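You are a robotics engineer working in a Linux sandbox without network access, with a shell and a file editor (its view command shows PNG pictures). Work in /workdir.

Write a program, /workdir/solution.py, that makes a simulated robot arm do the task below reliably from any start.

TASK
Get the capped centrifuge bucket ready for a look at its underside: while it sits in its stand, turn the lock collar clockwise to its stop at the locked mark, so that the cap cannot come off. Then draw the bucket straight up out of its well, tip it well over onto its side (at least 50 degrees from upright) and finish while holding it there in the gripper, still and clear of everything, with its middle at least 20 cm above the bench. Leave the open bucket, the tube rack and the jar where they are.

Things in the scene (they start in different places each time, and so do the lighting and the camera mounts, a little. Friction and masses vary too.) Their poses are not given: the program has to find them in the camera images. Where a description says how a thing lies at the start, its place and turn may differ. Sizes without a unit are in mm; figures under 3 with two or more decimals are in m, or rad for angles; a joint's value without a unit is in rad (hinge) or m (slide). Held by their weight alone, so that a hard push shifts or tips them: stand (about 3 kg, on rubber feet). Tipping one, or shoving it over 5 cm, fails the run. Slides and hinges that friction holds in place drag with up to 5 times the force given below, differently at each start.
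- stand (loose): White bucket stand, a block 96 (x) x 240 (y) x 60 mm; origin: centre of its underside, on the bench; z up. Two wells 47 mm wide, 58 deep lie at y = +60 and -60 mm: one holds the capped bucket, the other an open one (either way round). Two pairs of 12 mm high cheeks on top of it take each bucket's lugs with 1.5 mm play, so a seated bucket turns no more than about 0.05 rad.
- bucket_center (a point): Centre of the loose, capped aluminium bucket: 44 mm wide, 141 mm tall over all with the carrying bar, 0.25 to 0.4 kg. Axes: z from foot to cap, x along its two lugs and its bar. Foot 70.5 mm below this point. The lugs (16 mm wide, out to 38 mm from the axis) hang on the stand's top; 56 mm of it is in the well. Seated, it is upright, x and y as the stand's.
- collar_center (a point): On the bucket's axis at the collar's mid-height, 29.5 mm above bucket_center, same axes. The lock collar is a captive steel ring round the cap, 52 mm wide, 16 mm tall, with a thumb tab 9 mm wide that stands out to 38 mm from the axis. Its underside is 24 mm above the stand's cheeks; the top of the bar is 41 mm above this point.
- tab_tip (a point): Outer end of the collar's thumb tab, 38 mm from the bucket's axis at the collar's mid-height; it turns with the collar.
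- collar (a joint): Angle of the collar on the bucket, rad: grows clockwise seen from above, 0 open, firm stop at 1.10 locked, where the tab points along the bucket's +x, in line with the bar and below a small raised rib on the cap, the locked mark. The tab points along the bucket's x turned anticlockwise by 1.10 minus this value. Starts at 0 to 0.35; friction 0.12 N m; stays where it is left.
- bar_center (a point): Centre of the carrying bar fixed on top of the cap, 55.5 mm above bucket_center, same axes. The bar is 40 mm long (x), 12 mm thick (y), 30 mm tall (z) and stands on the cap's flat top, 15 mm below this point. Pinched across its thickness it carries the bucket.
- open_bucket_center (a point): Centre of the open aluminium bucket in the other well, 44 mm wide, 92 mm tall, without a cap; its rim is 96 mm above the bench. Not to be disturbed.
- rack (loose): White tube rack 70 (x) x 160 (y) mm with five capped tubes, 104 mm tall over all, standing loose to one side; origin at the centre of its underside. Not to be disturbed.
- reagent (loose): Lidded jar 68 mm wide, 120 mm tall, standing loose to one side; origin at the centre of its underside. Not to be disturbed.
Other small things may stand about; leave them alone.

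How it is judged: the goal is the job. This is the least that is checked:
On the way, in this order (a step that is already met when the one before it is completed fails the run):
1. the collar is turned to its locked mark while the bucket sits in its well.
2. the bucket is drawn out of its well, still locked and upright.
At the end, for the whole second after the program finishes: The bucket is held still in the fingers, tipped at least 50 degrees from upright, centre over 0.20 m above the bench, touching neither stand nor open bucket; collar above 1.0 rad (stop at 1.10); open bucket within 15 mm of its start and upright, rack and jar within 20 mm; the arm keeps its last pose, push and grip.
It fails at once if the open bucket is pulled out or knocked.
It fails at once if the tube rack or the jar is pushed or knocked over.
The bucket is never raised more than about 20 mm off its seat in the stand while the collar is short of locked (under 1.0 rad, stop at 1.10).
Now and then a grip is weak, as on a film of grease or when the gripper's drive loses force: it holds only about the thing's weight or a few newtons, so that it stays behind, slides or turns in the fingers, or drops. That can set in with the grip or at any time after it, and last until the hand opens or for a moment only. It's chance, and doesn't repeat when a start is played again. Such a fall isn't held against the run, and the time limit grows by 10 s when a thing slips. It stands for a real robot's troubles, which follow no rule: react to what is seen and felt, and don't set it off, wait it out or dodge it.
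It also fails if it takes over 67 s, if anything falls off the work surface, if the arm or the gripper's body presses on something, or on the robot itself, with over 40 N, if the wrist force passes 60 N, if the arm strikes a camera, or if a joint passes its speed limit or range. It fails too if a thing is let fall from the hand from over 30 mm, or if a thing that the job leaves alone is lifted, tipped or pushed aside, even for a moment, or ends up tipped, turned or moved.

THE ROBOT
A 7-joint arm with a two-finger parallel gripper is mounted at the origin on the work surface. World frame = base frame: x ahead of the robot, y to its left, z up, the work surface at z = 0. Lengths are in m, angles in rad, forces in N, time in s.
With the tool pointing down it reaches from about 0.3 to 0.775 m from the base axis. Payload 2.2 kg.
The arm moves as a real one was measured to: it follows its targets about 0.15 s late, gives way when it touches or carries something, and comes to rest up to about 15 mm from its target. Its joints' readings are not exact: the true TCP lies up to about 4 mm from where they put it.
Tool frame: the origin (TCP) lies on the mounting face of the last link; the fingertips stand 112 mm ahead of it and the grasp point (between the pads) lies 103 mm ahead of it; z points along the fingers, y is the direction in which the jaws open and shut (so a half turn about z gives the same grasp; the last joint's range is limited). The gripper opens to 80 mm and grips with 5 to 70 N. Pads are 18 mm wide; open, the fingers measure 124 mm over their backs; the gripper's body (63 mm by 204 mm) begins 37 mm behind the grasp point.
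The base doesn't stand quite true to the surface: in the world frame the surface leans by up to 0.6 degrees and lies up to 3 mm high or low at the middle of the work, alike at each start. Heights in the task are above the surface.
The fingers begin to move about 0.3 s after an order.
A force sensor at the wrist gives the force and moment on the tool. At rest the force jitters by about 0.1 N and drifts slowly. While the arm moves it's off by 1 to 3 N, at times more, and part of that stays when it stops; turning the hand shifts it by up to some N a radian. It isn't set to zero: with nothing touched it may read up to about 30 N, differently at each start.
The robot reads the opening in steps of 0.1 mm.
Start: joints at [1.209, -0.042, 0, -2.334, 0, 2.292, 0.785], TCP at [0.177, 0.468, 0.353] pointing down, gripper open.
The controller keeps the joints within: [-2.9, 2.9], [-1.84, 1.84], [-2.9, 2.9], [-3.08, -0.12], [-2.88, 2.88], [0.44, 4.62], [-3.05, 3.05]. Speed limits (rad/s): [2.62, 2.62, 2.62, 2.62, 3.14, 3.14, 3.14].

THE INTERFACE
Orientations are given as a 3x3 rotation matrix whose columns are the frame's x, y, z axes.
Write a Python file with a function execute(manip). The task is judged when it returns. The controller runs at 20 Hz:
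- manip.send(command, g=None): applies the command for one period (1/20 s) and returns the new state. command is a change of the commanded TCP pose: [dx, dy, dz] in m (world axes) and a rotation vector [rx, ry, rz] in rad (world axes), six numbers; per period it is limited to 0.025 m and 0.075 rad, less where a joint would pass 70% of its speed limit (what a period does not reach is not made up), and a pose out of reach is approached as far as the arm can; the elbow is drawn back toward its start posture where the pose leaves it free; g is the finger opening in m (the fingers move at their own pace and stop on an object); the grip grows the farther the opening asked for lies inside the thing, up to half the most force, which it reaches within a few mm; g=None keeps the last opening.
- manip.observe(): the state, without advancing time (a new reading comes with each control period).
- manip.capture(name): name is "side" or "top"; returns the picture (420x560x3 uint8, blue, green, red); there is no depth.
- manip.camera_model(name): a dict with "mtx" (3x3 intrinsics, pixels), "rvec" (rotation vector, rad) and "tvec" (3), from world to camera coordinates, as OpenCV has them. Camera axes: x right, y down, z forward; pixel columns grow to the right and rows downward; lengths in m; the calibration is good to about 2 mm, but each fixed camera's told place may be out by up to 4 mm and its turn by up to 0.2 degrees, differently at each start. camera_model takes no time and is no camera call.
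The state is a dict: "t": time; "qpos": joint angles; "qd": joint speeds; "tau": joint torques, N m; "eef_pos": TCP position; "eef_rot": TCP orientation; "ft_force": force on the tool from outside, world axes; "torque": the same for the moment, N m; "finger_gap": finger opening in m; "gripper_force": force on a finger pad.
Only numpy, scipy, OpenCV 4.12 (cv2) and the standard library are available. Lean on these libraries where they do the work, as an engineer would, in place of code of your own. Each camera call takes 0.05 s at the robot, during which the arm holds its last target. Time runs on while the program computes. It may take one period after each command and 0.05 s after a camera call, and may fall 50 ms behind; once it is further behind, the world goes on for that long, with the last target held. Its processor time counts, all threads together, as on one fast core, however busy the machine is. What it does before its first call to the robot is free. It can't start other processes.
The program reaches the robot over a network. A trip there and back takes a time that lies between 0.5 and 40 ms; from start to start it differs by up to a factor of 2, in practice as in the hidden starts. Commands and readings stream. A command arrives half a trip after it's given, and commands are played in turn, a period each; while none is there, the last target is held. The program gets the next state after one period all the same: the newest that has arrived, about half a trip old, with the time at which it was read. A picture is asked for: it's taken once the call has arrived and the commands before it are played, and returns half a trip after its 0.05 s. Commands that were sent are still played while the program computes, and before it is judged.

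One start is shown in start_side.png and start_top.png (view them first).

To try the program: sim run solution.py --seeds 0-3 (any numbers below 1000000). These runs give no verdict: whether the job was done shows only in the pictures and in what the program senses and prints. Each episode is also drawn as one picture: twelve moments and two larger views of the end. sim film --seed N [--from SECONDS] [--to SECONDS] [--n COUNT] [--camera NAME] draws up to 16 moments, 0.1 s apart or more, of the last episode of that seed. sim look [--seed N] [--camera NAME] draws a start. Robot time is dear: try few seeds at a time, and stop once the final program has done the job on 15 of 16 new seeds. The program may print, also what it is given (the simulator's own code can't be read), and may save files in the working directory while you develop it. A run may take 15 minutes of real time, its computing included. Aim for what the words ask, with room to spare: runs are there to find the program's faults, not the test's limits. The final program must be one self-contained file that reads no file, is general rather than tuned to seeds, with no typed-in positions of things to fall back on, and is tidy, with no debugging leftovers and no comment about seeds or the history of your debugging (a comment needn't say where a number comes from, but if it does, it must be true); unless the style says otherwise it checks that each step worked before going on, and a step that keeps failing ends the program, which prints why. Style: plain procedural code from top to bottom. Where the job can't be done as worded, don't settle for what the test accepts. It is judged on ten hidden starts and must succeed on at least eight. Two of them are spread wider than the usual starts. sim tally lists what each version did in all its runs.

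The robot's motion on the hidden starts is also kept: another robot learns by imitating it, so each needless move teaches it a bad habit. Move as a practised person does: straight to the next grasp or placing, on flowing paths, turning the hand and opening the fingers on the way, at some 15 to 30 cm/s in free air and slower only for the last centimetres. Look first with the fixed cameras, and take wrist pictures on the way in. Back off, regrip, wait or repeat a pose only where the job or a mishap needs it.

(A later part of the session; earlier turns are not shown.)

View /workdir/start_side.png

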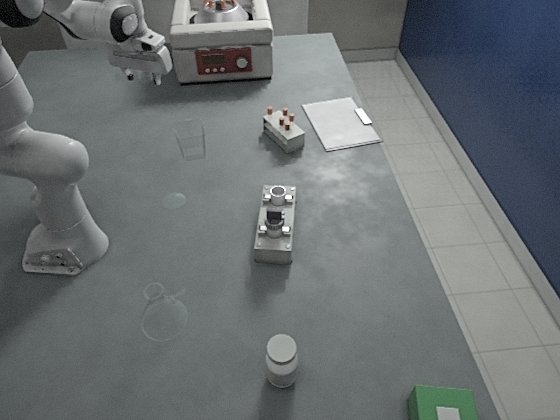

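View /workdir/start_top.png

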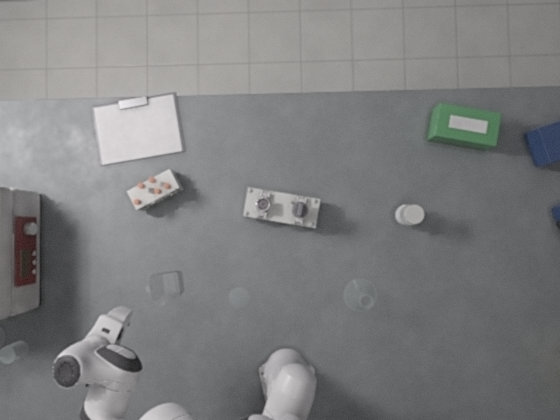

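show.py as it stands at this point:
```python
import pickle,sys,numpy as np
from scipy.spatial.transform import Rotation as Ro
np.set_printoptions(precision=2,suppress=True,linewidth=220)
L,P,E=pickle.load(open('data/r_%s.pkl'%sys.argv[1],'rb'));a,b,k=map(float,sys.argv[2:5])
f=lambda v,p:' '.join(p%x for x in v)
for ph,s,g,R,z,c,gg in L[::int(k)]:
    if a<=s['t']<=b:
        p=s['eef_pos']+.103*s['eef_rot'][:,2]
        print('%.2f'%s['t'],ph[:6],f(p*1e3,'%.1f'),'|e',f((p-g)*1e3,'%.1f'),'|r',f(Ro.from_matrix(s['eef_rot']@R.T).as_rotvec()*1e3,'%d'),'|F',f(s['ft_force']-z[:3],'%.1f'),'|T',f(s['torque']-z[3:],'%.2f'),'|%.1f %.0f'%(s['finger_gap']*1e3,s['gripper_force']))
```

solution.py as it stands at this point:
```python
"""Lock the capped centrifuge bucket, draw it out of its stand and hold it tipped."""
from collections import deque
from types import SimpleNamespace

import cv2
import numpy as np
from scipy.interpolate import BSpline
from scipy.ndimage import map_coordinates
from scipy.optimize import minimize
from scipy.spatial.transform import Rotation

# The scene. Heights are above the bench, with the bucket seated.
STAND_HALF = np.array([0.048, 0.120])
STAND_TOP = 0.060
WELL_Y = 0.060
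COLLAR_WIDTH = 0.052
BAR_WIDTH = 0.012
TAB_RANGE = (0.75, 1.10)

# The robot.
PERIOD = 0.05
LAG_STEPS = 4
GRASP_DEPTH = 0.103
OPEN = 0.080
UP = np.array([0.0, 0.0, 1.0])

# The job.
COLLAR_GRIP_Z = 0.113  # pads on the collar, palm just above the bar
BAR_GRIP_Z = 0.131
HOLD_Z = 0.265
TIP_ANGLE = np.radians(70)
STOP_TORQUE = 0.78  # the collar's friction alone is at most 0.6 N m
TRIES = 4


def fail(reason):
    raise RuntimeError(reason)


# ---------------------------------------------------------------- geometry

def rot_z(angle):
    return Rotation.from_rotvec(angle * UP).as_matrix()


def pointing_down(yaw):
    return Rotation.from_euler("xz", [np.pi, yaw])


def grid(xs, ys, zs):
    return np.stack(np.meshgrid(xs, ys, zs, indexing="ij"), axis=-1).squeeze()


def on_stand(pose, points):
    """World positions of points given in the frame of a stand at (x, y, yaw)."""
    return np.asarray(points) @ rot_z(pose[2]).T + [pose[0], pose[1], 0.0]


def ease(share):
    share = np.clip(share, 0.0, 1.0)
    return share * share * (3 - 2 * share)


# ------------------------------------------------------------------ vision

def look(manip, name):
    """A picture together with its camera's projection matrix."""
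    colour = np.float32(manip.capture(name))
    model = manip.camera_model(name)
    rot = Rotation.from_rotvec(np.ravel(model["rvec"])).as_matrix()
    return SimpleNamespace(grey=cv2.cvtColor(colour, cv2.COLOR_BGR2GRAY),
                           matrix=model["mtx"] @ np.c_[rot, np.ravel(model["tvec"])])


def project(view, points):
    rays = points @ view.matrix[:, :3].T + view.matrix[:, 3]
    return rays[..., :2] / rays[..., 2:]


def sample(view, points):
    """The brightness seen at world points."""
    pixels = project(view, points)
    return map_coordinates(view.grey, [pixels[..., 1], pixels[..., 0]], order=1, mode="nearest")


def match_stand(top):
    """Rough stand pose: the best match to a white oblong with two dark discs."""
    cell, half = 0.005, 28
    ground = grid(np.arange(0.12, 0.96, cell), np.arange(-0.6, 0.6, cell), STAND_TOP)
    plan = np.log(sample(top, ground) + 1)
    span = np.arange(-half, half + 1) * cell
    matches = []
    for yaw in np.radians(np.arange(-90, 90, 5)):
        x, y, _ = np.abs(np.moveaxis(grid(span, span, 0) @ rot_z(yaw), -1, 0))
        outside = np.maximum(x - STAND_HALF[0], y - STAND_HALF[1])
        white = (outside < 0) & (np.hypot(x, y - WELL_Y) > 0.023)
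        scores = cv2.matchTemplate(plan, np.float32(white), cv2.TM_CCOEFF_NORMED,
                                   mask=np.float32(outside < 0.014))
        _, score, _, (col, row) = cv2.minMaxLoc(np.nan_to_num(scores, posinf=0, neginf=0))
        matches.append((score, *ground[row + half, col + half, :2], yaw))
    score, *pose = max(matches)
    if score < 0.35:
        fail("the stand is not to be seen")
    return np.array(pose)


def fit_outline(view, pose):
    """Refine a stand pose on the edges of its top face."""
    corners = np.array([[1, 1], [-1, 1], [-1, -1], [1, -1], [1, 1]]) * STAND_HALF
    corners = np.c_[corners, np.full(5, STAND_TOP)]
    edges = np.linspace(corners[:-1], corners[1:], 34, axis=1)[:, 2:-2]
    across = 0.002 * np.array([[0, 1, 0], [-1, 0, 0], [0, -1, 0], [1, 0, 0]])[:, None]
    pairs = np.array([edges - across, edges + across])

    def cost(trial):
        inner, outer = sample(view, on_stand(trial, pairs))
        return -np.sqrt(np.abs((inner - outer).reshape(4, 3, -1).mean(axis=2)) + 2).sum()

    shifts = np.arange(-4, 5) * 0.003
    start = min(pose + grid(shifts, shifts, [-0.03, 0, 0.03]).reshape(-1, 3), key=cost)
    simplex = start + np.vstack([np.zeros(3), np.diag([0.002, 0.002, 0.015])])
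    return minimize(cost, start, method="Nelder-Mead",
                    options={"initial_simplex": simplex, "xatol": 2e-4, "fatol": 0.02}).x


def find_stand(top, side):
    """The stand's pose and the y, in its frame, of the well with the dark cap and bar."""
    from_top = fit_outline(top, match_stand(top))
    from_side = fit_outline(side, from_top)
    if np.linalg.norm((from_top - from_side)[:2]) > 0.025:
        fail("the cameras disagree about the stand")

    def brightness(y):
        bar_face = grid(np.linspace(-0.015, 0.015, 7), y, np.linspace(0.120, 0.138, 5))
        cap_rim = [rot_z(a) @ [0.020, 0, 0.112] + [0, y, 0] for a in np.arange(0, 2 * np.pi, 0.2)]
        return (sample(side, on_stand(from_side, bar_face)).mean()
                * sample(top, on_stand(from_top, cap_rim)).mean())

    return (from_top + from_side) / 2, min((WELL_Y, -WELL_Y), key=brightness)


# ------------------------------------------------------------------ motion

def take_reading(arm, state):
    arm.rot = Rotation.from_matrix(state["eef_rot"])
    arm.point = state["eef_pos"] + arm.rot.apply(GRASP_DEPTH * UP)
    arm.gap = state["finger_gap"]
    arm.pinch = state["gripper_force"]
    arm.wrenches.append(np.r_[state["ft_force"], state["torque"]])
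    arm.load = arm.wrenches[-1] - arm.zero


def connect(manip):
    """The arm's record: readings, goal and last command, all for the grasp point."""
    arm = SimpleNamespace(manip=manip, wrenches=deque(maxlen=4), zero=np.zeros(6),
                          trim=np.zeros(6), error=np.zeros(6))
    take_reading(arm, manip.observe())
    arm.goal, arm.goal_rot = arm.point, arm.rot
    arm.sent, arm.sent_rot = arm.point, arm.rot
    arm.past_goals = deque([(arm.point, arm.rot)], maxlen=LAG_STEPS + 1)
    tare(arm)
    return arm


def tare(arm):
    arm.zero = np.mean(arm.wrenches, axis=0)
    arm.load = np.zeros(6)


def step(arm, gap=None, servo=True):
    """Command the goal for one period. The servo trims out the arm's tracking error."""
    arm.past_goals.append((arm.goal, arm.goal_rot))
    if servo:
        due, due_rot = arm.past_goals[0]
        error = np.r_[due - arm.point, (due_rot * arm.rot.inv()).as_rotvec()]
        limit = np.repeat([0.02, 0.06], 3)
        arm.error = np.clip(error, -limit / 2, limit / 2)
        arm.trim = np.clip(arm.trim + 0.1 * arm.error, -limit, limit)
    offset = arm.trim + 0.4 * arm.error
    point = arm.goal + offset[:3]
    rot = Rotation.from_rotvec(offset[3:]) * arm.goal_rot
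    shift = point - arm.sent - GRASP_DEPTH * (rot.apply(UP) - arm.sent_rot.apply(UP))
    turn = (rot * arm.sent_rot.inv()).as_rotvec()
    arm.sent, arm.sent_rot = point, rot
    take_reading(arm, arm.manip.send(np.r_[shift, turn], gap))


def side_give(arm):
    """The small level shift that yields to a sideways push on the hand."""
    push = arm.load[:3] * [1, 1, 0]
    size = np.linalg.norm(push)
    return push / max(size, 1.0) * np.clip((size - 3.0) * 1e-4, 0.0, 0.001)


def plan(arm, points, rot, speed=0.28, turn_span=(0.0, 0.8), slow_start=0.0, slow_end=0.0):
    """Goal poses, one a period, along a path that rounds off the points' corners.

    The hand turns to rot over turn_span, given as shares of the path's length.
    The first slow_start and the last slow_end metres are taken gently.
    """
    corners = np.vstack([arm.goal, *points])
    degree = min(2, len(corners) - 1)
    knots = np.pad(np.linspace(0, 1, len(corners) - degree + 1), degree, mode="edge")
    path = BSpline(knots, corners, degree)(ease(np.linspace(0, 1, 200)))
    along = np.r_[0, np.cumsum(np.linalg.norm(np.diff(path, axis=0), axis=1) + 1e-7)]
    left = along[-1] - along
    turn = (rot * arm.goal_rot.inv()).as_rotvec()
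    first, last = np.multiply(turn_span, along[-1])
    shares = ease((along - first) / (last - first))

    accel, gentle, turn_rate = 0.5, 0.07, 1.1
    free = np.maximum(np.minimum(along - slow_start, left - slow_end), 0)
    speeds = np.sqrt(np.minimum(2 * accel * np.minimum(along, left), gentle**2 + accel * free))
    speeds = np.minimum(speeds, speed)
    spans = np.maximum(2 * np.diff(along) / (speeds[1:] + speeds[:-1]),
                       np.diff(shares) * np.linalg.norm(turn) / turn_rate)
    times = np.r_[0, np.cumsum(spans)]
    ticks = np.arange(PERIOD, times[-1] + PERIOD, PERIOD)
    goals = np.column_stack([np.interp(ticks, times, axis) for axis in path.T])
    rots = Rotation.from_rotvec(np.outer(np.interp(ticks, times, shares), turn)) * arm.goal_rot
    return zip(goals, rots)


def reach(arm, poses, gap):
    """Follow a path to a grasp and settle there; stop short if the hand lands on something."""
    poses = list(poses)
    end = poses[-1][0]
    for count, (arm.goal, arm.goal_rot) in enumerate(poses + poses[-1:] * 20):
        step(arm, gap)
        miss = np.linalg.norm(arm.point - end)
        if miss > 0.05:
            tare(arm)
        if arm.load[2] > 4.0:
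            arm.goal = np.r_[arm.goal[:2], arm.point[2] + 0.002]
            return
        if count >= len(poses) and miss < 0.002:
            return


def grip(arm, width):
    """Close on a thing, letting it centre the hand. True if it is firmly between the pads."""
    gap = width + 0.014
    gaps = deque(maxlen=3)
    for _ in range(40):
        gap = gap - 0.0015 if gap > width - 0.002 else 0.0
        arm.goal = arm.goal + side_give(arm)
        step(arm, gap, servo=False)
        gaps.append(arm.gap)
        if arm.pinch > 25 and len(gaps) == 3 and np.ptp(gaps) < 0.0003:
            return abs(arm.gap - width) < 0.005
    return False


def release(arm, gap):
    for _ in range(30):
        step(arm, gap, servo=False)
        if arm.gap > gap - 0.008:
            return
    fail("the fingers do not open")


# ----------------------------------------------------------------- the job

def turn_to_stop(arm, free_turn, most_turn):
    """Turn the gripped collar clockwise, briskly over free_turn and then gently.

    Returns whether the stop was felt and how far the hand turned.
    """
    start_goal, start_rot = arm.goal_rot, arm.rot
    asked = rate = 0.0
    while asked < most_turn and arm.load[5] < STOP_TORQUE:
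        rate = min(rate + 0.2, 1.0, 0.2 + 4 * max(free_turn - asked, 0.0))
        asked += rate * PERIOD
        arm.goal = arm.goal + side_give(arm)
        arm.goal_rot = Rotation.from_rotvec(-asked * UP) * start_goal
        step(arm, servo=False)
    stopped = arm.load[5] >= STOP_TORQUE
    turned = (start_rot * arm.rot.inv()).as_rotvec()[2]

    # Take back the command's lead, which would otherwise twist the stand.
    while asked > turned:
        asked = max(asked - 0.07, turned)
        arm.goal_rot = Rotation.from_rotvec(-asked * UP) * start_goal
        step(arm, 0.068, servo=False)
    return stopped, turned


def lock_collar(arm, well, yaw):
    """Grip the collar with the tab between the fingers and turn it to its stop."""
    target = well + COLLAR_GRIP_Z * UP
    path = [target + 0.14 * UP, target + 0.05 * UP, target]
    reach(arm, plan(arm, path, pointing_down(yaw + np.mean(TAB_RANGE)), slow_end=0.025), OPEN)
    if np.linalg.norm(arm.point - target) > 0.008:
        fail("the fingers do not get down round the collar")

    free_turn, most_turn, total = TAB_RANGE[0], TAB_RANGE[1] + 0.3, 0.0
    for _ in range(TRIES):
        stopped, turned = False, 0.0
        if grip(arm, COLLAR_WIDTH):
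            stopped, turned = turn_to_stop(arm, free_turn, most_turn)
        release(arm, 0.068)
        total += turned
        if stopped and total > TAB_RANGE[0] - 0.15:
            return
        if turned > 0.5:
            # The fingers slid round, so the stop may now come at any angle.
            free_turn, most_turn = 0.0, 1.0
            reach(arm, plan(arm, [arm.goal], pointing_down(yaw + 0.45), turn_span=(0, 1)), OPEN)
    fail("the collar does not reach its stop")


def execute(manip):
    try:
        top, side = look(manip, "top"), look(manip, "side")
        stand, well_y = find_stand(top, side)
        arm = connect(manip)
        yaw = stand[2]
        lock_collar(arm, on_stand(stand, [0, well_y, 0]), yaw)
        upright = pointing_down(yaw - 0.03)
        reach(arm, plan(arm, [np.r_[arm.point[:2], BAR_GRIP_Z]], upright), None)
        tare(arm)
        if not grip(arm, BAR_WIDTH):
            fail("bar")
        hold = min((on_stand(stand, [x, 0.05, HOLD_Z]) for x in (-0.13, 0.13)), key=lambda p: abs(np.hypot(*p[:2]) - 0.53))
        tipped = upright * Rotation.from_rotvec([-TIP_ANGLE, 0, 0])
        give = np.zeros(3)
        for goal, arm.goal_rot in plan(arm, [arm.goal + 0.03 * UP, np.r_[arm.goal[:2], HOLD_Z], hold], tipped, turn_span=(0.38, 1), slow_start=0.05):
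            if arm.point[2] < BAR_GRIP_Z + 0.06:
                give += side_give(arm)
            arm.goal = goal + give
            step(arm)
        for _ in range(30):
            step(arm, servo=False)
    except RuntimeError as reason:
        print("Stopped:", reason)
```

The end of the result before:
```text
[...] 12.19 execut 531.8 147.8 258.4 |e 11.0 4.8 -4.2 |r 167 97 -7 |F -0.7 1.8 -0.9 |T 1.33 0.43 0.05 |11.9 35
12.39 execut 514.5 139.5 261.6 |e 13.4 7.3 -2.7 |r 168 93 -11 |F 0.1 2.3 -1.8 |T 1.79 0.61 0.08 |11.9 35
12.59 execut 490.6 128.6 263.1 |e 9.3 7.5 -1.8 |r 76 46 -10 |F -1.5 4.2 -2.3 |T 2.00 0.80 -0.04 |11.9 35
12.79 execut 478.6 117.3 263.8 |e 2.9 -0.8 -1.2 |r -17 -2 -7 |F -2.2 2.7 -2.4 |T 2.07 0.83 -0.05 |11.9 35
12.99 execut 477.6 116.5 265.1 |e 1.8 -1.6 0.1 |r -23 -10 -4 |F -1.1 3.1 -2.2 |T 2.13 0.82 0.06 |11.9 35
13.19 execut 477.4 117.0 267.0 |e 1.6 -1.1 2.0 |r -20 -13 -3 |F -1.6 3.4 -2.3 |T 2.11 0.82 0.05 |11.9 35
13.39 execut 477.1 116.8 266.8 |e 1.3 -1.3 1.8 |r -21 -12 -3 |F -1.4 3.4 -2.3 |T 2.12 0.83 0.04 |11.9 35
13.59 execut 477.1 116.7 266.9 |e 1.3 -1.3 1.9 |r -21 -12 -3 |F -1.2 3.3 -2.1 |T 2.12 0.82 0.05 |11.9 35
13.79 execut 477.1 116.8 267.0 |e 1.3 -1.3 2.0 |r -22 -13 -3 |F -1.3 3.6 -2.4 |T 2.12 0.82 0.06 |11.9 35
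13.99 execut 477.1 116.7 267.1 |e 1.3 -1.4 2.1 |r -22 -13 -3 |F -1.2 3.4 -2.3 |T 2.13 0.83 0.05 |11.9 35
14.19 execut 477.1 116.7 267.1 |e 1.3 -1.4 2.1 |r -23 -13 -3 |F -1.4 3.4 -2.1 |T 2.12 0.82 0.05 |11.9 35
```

```bash
cd /workdir; python3 - <<'E'
s=open('solution.py').read()
def rep(a,b):
    global s
    assert a in s,a
    s=s.replace(a,b)
rep("import map_coordinates","import gaussian_filter1d, map_coordinates")
rep("COLLAR_GRIP_Z = 0.113","COLLAR_GRIP_Z = 0.114")
rep("""zero=np.zeros(6),
                          trim=np.zeros(6), error=np.zeros(6))""","zero=np.zeros(6), trim=np.zeros(6))")
rep("""        arm.error = np.clip(error, -limit / 2, limit / 2)
        arm.trim = np.clip(arm.trim + 0.1 * arm.error, -limit, limit)
    offset = arm.trim + 0.4 * arm.error
    point = arm.goal + offset[:3]
    rot = Rotation.from_rotvec(offset[3:]) * arm.goal_rot
""","""        arm.trim = np.clip(arm.trim + 0.1 * np.clip(error, -limit / 3, limit / 3), -limit, limit)
    point = arm.goal + arm.trim[:3]
    rot = Rotation.from_rotvec(arm.trim[3:]) * arm.goal_rot
""")
rep("""    ticks = np.arange(PERIOD, times[-1] + PERIOD, PERIOD)
    goals = np.column_stack([np.interp(ticks, times, axis) for axis in path.T])
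    rots = Rotation.from_rotvec(np.outer(np.interp(ticks, times, shares), turn)) * arm.goal_rot
    return zip(goals, rots)
""","""    ticks = np.arange(-PERIOD, times[-1] + 4 * PERIOD, PERIOD)
    track = [np.interp(ticks, times, values) for values in (*path.T, shares)]
    track = gaussian_filter1d(track, 1.5, mode="nearest").T
    return list(zip(track[:, :3], Rotation.from_rotvec(track[:, 3:] * turn) * arm.goal_rot))
""")
rep("    poses = list(poses)\n","")
rep("poses[-1:] * 20","poses[-1:] * 14")
rep("miss < 0.002","miss < 0.003")
rep("[target + 0.14 * UP, target + 0.05 * UP, target]","[target + 0.18 * UP, target + 0.02 * UP, target]")
s=s[:s.index("def execute")]+'''def carry(arm, poses, width):
    give = np.zeros(3)
    for goal, arm.goal_rot in poses:
        if arm.point[2] < BAR_GRIP_Z + 0.06:
            give += side_give(arm)
        arm.goal = goal + give
        step(arm)
        if abs(arm.gap - width) > 0.008:
            return False
    for _ in range(12):
        step(arm, servo=False)
    return abs(arm.gap - width) < 0.003


def execute(manip):
    try:
        top, side = look(manip, "top"), look(manip, "side")
        stand, well_y = find_stand(top, side)
        arm = connect(manip)
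        yaw = stand[2]
        lock_collar(arm, on_stand(stand, [0, well_y, 0]), yaw)
        upright = pointing_down(yaw - 0.03)
        bar = np.r_[arm.goal[:2], BAR_GRIP_Z]
        hold = min((on_stand(stand, [x, 0.05, HOLD_Z]) for x in (-0.13, 0.13)), key=lambda p: abs(np.hypot(*p[:2]) - 0.53))
        tipped = upright * Rotation.from_rotvec([-TIP_ANGLE, 0, 0])
        for _ in range(TRIES):
            reach(arm, plan(arm, [bar], upright), None)
            tare(arm)
            if grip(arm, BAR_WIDTH) and carry(arm, plan(arm, [bar + 0.03 * UP, np.r_[bar[:2], HOLD_Z], hold], tipped, turn_span=(0.38, 1), slow_start=0.03), BAR_WIDTH):
                return
            release(arm, 0.05)
            if arm.point[2] > 0.23:
                fail("dropped")
    except RuntimeError as reason:
        print("Stopped:", reason)
'''
open('solution.py','w').write(s)
E
cat solution.py harness.txt > dev.py; sim run dev.py --seeds 2-9 | grep -v -e printed -e drawn
```

```text
seed 2: ran (15.8 s, 0.19 s of it while the program computed)
  peaks (forces smoothed over 0.04 s; joint_speed as a share of its limit): {'wrist_N': 5.88, 'joint_speed': 0.31}
    0.3 find_stand (array([ 0.642, -0.058, -0.404]), 0.06)
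    6.1 grip True
    8.7 turn_to_stop (True, 0.9831302367058606)
    11.1 grip True
    14.3 carry True
    log r_2180
seed 3: ran (14.52 s, 0.2 s of it while the program computed)
  peaks (forces smoothed over 0.04 s; joint_speed as a share of its limit): {'wrist_N': 4.58, 'joint_speed': 0.37}
    0.3 find_stand (array([ 0.513, -0.006,  0.08 ]), 0.06)
    5.6 grip True
    7.4 turn_to_stop (True, 0.8178697166060721)
    9.8 grip True
    13.0 carry True
    log r_2724
seed 4: ran (14.31 s, 0.22 s of it while the program computed)
  peaks (forces smoothed over 0.04 s; joint_speed as a share of its limit): {'wrist_N': 5.49, 'joint_speed': 0.31}
    0.4 find_stand (array([ 0.599,  0.002, -0.421]), 0.06)
    5.3 grip True
    7.2 turn_to_stop (True, 0.8309774389521739)
    9.6 grip True
    12.8 carry True
    log r_2141
seed 5: ran (16.46 s, 0.2 s of it while the program computed)
  peaks (forces smoothed over 0.04 s; joint_speed as a share of its limit): {'wrist_N': 6.37, 'joint_speed': 0.32}
    0.3 find_stand (array([ 0.679,  0.016, -0.219]), -0.06)
    6.2 grip True
    9.3 turn_to_stop (True, 1.0711515947005263)
    11.6 grip True
    15.0 carry True
    log r_4298
seed 6: ran (17.02 s, 0.22 s of it while the program computed)
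  peaks (forces smoothed over 0.04 s; joint_speed as a share of its limit): {'wrist_N': 5.53, 'joint_speed': 0.43}
    0.4 find_stand (array([ 0.573, -0.135, -0.122]), -0.06)
    6.5 grip True
    9.8 turn_to_stop (True, 1.118336022798616)
    12.2 grip True
    15.5 carry True
    log r_1072
seed 7: ran (15.12 s, 0.17 s of it while the program computed)
  peaks (forces smoothed over 0.04 s; joint_speed as a share of its limit): {'wrist_N': 6.74, 'joint_speed': 0.35}
    0.3 find_stand (array([ 0.562,  0.203, -0.268]), 0.06)
    4.7 grip True
    8.0 turn_to_stop (True, 1.0987781868809614)
    10.4 grip True
    13.6 carry True
    log r_9822
seed 8: ran (16.02 s, 0.2 s of it while the program computed)
  peaks (forces smoothed over 0.04 s; joint_speed as a share of its limit): {'wrist_N': 5.42, 'joint_speed': 0.43}
    0.3 find_stand (array([0.467, 0.098, 0.287]), -0.06)
    5.7 grip True
    8.9 turn_to_stop (True, 1.107183105863159)
    11.2 grip True
    14.6 carry True
    log r_6382
seed 9: ran (15.64 s, 0.17 s of it while the program computed)
  peaks (forces smoothed over 0.04 s; joint_speed as a share of its limit): {'wrist_N': 6.5, 'joint_speed': 0.5}
    0.3 find_stand (array([ 0.623, -0.06 ,  0.275]), -0.06)
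    6.4 grip True
    8.5 turn_to_stop (True, 0.8723028801440812)
    10.8 grip True
    14.2 carry True
    log r_7216
8 run
```

```bash
cd /workdir; python3 show.py 7216 3.2 15 3; cat > ends.py <<'E'
import sys,pickle,numpy as np,cv2
from solution import *
T=[]
class Mm:
    def __init__(s,p):s.p=p
    def capture(s,n):return s.p[2]
    def camera_model(s,n):return s.p[3]
for k in sys.argv[1:]:
    L,P,E=pickle.load(open(f'data/r_{k}.pkl','rb'));s=L[-1][1];c=s['eef_pos']+.14*s['eef_rot'][:,2]
    st=E[0][1][0];col=[]
    d=fit_outline(look(Mm(P[-1]),''),st)-fit_outline(look(Mm(P[1]),''),st)
    tz=np.array([l[1]['torque'][2]-l[4][5] for l in L if l[0]=='turn_to_stop'])
    ps=np.array([l[1]['eef_pos']+.16*l[1]['eef_rot'][:,2] for l in L[-3:]])
    print(k,'stand moved',(d*1e3).round(1),'torque med/max %.2f %.2f'%(np.median(tz),tz.max()),'tilt %.0f z %.3f v %.1f gap %.1f'%(np.degrees(np.arccos(-s['eef_rot'][2,2])),ps[-1,2],np.linalg.norm(ps[-1]-ps[0])*1e4,s['finger_gap']*1e3))
    for p in P[-2:]:
        u=project(look(Mm(p),''),c);col.append(cv2.resize(cv2.getRectSubPix(p[2],(90,90),tuple(map(float,u))),None,fx=3,fy=3,interpolation=cv2.INTER_CUBIC))
    im=np.vstack(col);cv2.putText(im,k,(3,15),0,.5,(0,255,255));T.append(im)
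while len(T)%8:T.append(T[0]*0)
cv2.imwrite('pics/ends.png',np.vstack([np.hstack(T[i:i+8]) for i in range(0,len(T),8)]))
E
python3 ends.py 2180 2724 2141 4298 1072 9822 6382 7216
```

View /workdir/pics/ends.png

```text
3.21 reach 564.9 -28.0 259.3 |e -28.5 31.2 7.8 |r -21 -8 1 |F -0.1 -0.2 0.1 |T -0.01 -0.01 -0.00 |80.0 0
3.36 reach 590.6 -60.8 254.1 |e -26.9 28.9 12.5 |r -21 -2 0 |F -1.0 -1.0 1.7 |T -0.02 -0.01 0.01 |80.0 0
3.51 reach 615.4 -90.5 244.5 |e -19.2 20.9 21.5 |r -20 3 0 |F -0.6 0.1 0.5 |T -0.02 -0.02 0.00 |80.0 0
3.66 reach 635.8 -113.8 225.6 |e -3.4 3.4 29.6 |r -17 11 0 |F 1.4 0.1 0.6 |T -0.08 -0.10 -0.00 |80.0 0
3.81 reach 643.4 -121.9 194.9 |e 4.0 -4.5 23.2 |r -5 39 2 |F -0.2 0.6 -0.9 |T 0.01 0.01 -0.00 |80.0 0
3.96 reach 644.3 -119.2 166.1 |e 4.9 -1.8 13.3 |r 1 58 5 |F -0.2 1.2 -0.8 |T 0.07 0.03 -0.00 |80.0 0
4.11 reach 646.3 -117.2 147.9 |e 6.9 0.1 8.8 |r 4 55 8 |F 0.2 0.9 -0.6 |T 0.04 -0.01 0.00 |80.0 0
4.26 reach 646.6 -117.4 136.2 |e 7.2 -0.0 7.9 |r 8 48 7 |F 0.1 0.8 0.2 |T 0.02 -0.00 -0.00 |80.0 0
4.41 reach 645.0 -117.4 127.1 |e 5.6 -0.1 8.4 |r 13 41 4 |F -0.2 1.1 0.5 |T 0.00 0.02 -0.01 |80.0 0
4.56 reach 643.0 -116.7 118.6 |e 3.6 0.6 4.2 |r 17 33 2 |F -0.1 1.0 0.7 |T -0.00 0.04 0.00 |80.0 0
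4.71 reach 641.8 -116.1 112.3 |e 2.4 1.2 -1.7 |r 18 25 2 |F 0.1 0.7 0.2 |T 0.01 0.05 0.01 |80.0 0
4.86 reach 642.3 -116.7 110.6 |e 2.9 0.6 -3.4 |r 15 17 7 |F -0.5 0.9 1.2 |T 0.03 0.12 0.00 |80.0 0
5.01 reach 643.5 -117.8 110.4 |e 4.2 -0.4 -3.6 |r 10 10 14 |F -0.6 0.8 1.8 |T 0.04 0.11 0.00 |80.0 0
5.16 reach 643.7 -118.2 110.4 |e 4.3 -0.8 -3.6 |r 6 5 18 |F -0.0 0.7 0.7 |T 0.02 0.05 0.00 |80.0 0
5.31 reach 642.6 -118.2 110.5 |e 3.2 -0.8 -3.5 |r 2 3 15 |F -0.0 0.8 -0.0 |T 0.02 0.08 -0.00 |80.0 0
5.46 grip 641.3 -117.9 111.6 |e 1.9 -0.5 -2.4 |r 0 1 11 |F 0.3 0.4 0.4 |T 0.03 0.09 0.01 |80.0 0
5.61 grip 640.3 -117.5 113.0 |e 0.9 -0.2 -1.0 |r 0 0 7 |F -0.2 0.9 0.5 |T 0.03 0.09 0.00 |80.0 0
5.76 grip 639.8 -117.4 113.3 |e 0.4 -0.1 -0.7 |r 0 0 6 |F 0.0 0.9 0.6 |T 0.04 0.08 -0.00 |79.6 0
5.91 grip 639.7 -117.5 113.0 |e 0.3 -0.2 -1.0 |r 0 0 5 |F -0.2 0.7 0.3 |T 0.04 0.07 -0.00 |67.6 0
6.06 grip 639.8 -117.5 112.8 |e 0.4 -0.2 -1.2 |r 0 0 5 |F -0.2 0.8 0.3 |T 0.03 0.08 -0.00 |57.6 0
6.21 grip 640.4 -117.6 113.1 |e 1.0 -0.2 -1.0 |r 0 -2 5 |F 1.1 0.5 0.3 |T -0.03 -0.16 0.01 |52.8 1
6.36 grip 640.5 -117.7 113.1 |e 1.1 -0.3 -0.9 |r 0 -2 5 |F 0.9 0.5 0.1 |T -0.04 -0.11 0.00 |51.2 35
6.51 turn_t 640.5 -117.7 113.1 |e 1.1 -0.4 -0.9 |r 0 -2 64 |F 0.9 0.6 0.2 |T -0.03 -0.03 0.03 |51.2 35
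6.66 turn_t 640.4 -118.0 113.1 |e 1.1 -0.6 -0.9 |r 0 -2 171 |F 0.1 -1.2 0.1 |T -0.56 -0.03 0.19 |51.2 35
6.81 turn_t 640.5 -118.4 113.1 |e 1.1 -1.0 -0.9 |r 0 -3 234 |F 0.9 -0.7 -0.7 |T -0.27 -0.19 0.63 |51.2 35
6.96 turn_t 640.5 -118.6 113.2 |e 1.1 -1.2 -0.8 |r -1 -3 253 |F 1.8 -0.6 -1.7 |T -0.08 -0.38 0.64 |51.2 35
7.11 turn_t 640.6 -118.5 113.2 |e 1.2 -1.2 -0.8 |r -8 -3 251 |F 3.2 -0.8 -4.1 |T -0.13 -0.64 0.66 |51.2 35
7.26 turn_t 640.5 -118.5 113.3 |e 1.0 -1.1 -0.7 |r -12 -5 188 |F 3.1 -1.1 -4.6 |T -0.17 -0.80 0.64 |51.2 35
7.41 turn_t 640.5 -118.5 113.4 |e 0.8 -1.1 -0.6 |r -14 -6 126 |F 3.1 -0.9 -4.4 |T -0.15 -0.81 0.65 |51.2 35
7.56 turn_t 640.5 -118.6 113.4 |e 0.8 -1.1 -0.6 |r -14 -7 96 |F 2.8 -1.1 -4.5 |T -0.16 -0.80 0.66 |51.2 35
7.71 turn_t 640.6 -118.6 113.4 |e 0.8 -1.1 -0.6 |r -14 -7 88 |F 3.0 -1.1 -4.4 |T -0.21 -0.76 0.66 |51.2 35
7.86 turn_t 640.6 -118.6 113.4 |e 0.8 -1.1 -0.6 |r -14 -7 85 |F 2.8 -1.6 -5.0 |T -0.26 -0.74 0.67 |51.2 35
8.01 turn_t 640.6 -118.6 113.4 |e 0.8 -1.1 -0.6 |r -14 -7 84 |F 2.5 -1.8 -4.3 |T -0.31 -0.72 0.67 |51.2 35
8.16 turn_t 640.6 -118.7 113.4 |e 0.8 -1.1 -0.6 |r -14 -8 82 |F 2.5 -1.8 -4.3 |T -0.32 -0.70 0.68 |51.2 35
8.31 turn_t 640.6 -118.7 113.4 |e 0.8 -1.2 -0.6 |r -14 -8 81 |F 2.4 -1.6 -3.9 |T -0.28 -0.72 0.67 |51.2 35
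8.46 turn_t 640.6 -118.8 113.4 |e 0.8 -1.2 -0.6 |r -14 -8 -6 |F 2.4 -1.7 -4.6 |T -0.29 -0.73 1.19 |51.2 35
8.61 releas 640.7 -118.6 113.2 |e 0.8 -1.1 -0.8 |r -15 -8 -1 |F 0.3 -1.3 0.2 |T -0.24 -0.29 0.64 |51.2 35
8.76 releas 640.6 -118.6 113.1 |e 0.8 -1.1 -0.9 |r -12 -9 0 |F -1.3 -0.1 0.4 |T 0.04 0.05 0.06 |54.6 0
8.91 reach 640.6 -118.3 112.7 |e 0.7 -0.8 -1.5 |r -7 -9 0 |F -0.7 -0.3 0.6 |T 0.01 0.08 0.07 |66.5 0
9.06 reach 640.6 -118.0 112.8 |e 0.8 -0.5 -4.9 |r -5 -9 20 |F -1.3 -0.3 0.0 |T 0.01 0.08 0.08 |67.9 0
9.21 reach 641.3 -118.1 114.9 |e 1.5 -0.5 -11.5 |r -4 -12 63 |F -1.2 -0.3 0.3 |T 0.02 0.09 0.09 |67.9 0
9.36 reach 643.9 -118.5 122.7 |e 4.0 -0.9 -7.9 |r -5 -24 38 |F -1.0 -0.2 -0.3 |T 0.02 0.08 0.07 |67.9 0
9.51 reach 644.7 -118.3 131.3 |e 4.8 -0.7 0.3 |r -5 -28 11 |F -1.5 -0.8 0.6 |T 0.00 0.09 0.08 |67.9 0
9.66 reach 643.0 -117.7 133.5 |e 3.2 -0.2 2.5 |r -3 -22 0 |F -1.3 -0.5 0.7 |T 0.02 0.10 0.08 |67.9 0
9.81 grip 641.1 -117.6 132.1 |e 1.2 -0.0 1.1 |r -1 -15 -5 |F 0.2 -0.1 -0.2 |T -0.01 -0.00 -0.01 |67.9 0
9.96 grip 640.0 -117.6 131.3 |e 0.2 -0.0 0.4 |r 0 -11 -6 |F 0.2 0.0 -0.4 |T -0.01 -0.01 -0.01 |67.9 0
10.11 grip 639.9 -117.5 131.1 |e 0.1 0.1 0.2 |r 0 -10 -6 |F 0.2 0.1 -0.2 |T -0.01 -0.02 -0.00 |67.6 0
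10.26 grip 639.9 -117.4 131.0 |e 0.0 0.1 -0.0 |r 0 -10 -6 |F 0.2 0.2 -0.5 |T -0.01 -0.01 -0.01 |55.5 0
10.41 grip 639.8 -117.4 130.8 |e -0.0 0.1 -0.2 |r 0 -10 -6 |F 0.3 -0.0 -0.3 |T -0.01 -0.02 -0.01 |40.7 0
10.56 grip 639.8 -117.4 130.7 |e -0.1 0.1 -0.3 |r 0 -9 -6 |F 0.3 0.2 -0.5 |T -0.01 -0.02 -0.01 |25.7 0
10.71 grip 639.7 -118.2 130.9 |e -0.2 -0.6 -0.1 |r -1 -9 -5 |F 2.2 -4.5 -2.3 |T -1.15 -0.51 0.18 |12.1 34
10.86 carry 639.5 -118.9 130.9 |e -0.5 -1.2 -0.3 |r -2 -9 -3 |F 3.0 -1.6 -1.1 |T -0.42 -0.76 0.16 |12.0 34
11.01 carry 639.5 -118.9 131.0 |e -0.6 -1.1 -3.6 |r -2 -9 -2 |F 2.8 -1.6 -1.8 |T -0.45 -0.74 0.13 |12.0 34
11.16 carry 639.6 -118.9 131.2 |e -0.5 -1.1 -12.4 |r -2 -9 0 |F 1.5 -1.7 -5.1 |T -0.47 -0.50 0.11 |12.0 34
11.31 carry 639.6 -118.8 134.1 |e -0.5 -1.1 -20.1 |r -2 -9 0 |F 1.3 -2.0 -6.4 |T -0.53 -0.41 0.10 |12.0 34
11.46 carry 639.8 -118.5 146.2 |e -0.3 -0.8 -19.4 |r -1 -6 -1 |F 1.7 -0.7 -4.8 |T -0.01 -0.33 -0.03 |11.9 34
11.61 carry 639.6 -117.2 162.5 |e -0.5 0.5 -18.4 |r 0 -3 -3 |F 0.2 -2.3 -4.7 |T -0.54 -0.28 -0.01 |12.0 34
11.76 carry 639.5 -117.4 178.7 |e -0.3 0.2 -23.0 |r 1 -2 -3 |F 0.8 -0.4 -5.2 |T -0.19 -0.21 -0.01 |12.0 34
11.91 carry 639.0 -115.2 198.6 |e 4.9 -0.2 -27.5 |r 12 4 -2 |F -0.2 0.1 -4.6 |T -0.02 -0.04 -0.01 |11.9 34
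12.06 carry 637.2 -113.7 223.7 |e 22.0 -7.3 -21.2 |r 82 23 -1 |F 0.2 -0.7 -5.1 |T -0.03 -0.09 -0.00 |11.9 34
12.21 carry 628.6 -110.7 247.8 |e 33.3 -13.4 -5.8 |r 188 58 -1 |F 1.4 -2.4 -3.4 |T -0.05 -0.35 0.01 |11.9 34
12.36 carry 604.7 -98.6 259.6 |e 25.1 -8.4 2.1 |r 222 108 -12 |F 0.1 -0.1 -2.6 |T 0.36 0.00 -0.01 |11.9 34
12.51 carry 581.2 -83.7 262.2 |e 15.8 0.0 2.2 |r 213 119 -22 |F 0.2 1.2 -3.7 |T 0.90 0.03 -0.00 |11.9 34
12.66 carry 561.0 -76.7 260.7 |e 9.6 0.7 -1.1 |r 203 113 -26 |F 0.1 1.0 -3.8 |T 1.23 0.23 -0.06 |11.9 34
12.81 carry 547.1 -72.7 257.7 |e 10.5 -2.1 -5.5 |r 212 93 -11 |F -0.1 0.7 -3.6 |T 1.56 0.22 0.05 |11.9 34
12.96 carry 532.5 -68.7 255.1 |e 13.0 -5.9 -9.0 |r 216 87 -2 |F 0.2 0.7 -3.1 |T 1.83 0.40 -0.02 |11.9 34
13.11 carry 516.5 -62.3 256.2 |e 14.7 -7.5 -8.6 |r 171 75 -3 |F -0.2 0.8 -3.1 |T 2.08 0.46 -0.01 |11.9 34
13.26 carry 500.0 -54.4 258.8 |e 10.7 -5.2 -6.1 |r 80 48 -4 |F -0.1 0.6 -3.2 |T 2.27 0.55 -0.07 |11.9 35
13.41 carry 488.0 -48.5 262.2 |e 3.0 -1.3 -2.8 |r 13 24 -3 |F -1.3 2.1 -3.5 |T 2.36 0.60 -0.10 |11.9 35
13.56 carry 482.9 -47.5 266.8 |e -1.7 -0.6 1.8 |r -10 10 -2 |F -0.7 1.9 -3.1 |T 2.33 0.60 -0.08 |11.9 35
13.71 carry 482.1 -48.2 269.9 |e -2.4 -1.3 4.9 |r -13 2 0 |F -0.2 1.4 -3.1 |T 2.33 0.58 -0.04 |11.9 35
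13.86 carry 482.0 -48.3 270.2 |e -2.6 -1.4 5.2 |r -14 0 0 |F -0.5 1.3 -2.9 |T 2.34 0.59 -0.04 |11.9 35
14.01 carry 481.9 -48.4 270.0 |e -2.7 -1.4 5.0 |r -14 0 0 |F -0.2 1.3 -3.2 |T 2.35 0.60 -0.04 |11.9 35
14.16 carry 481.9 -48.4 270.0 |e -2.7 -1.4 5.0 |r -14 0 0 |F -0.2 1.4 -3.1 |T 2.35 0.60 -0.03 |11.9 35
2180 stand moved [0.7 0.1 5.8] torque med/max 0.15 0.97 tilt 72 z 0.253 v 8.1 gap 11.9
2724 stand moved [-0.4 -0.4 -7.1] torque med/max 0.32 1.11 tilt 72 z 0.253 v 7.2 gap 12.0
2141 stand moved [ 0.4  0.4 -0.3] torque med/max 0.30 1.10 tilt 72 z 0.253 v 9.1 gap 11.9
4298 stand moved [-0.4 -1.3 -4.1] torque med/max -0.04 1.06 tilt 72 z 0.254 v 7.2 gap 11.9
1072 stand moved [ 0.   0.  -0.2] torque med/max 0.09 0.95 tilt 71 z 0.249 v 2.0 gap 11.9
9822 stand moved [ 0.5  0.2 -0.7] torque med/max 0.47 1.13 tilt 72 z 0.253 v 9.7 gap 11.9
6382 stand moved [-0.2 -0.  -0.1] torque med/max 0.49 1.14 tilt 73 z 0.254 v 11.2 gap 11.9
7216 stand moved [0.6 0.  1.8] torque med/max 0.66 1.19 tilt 71 z 0.251 v 0.1 gap 11.9
```

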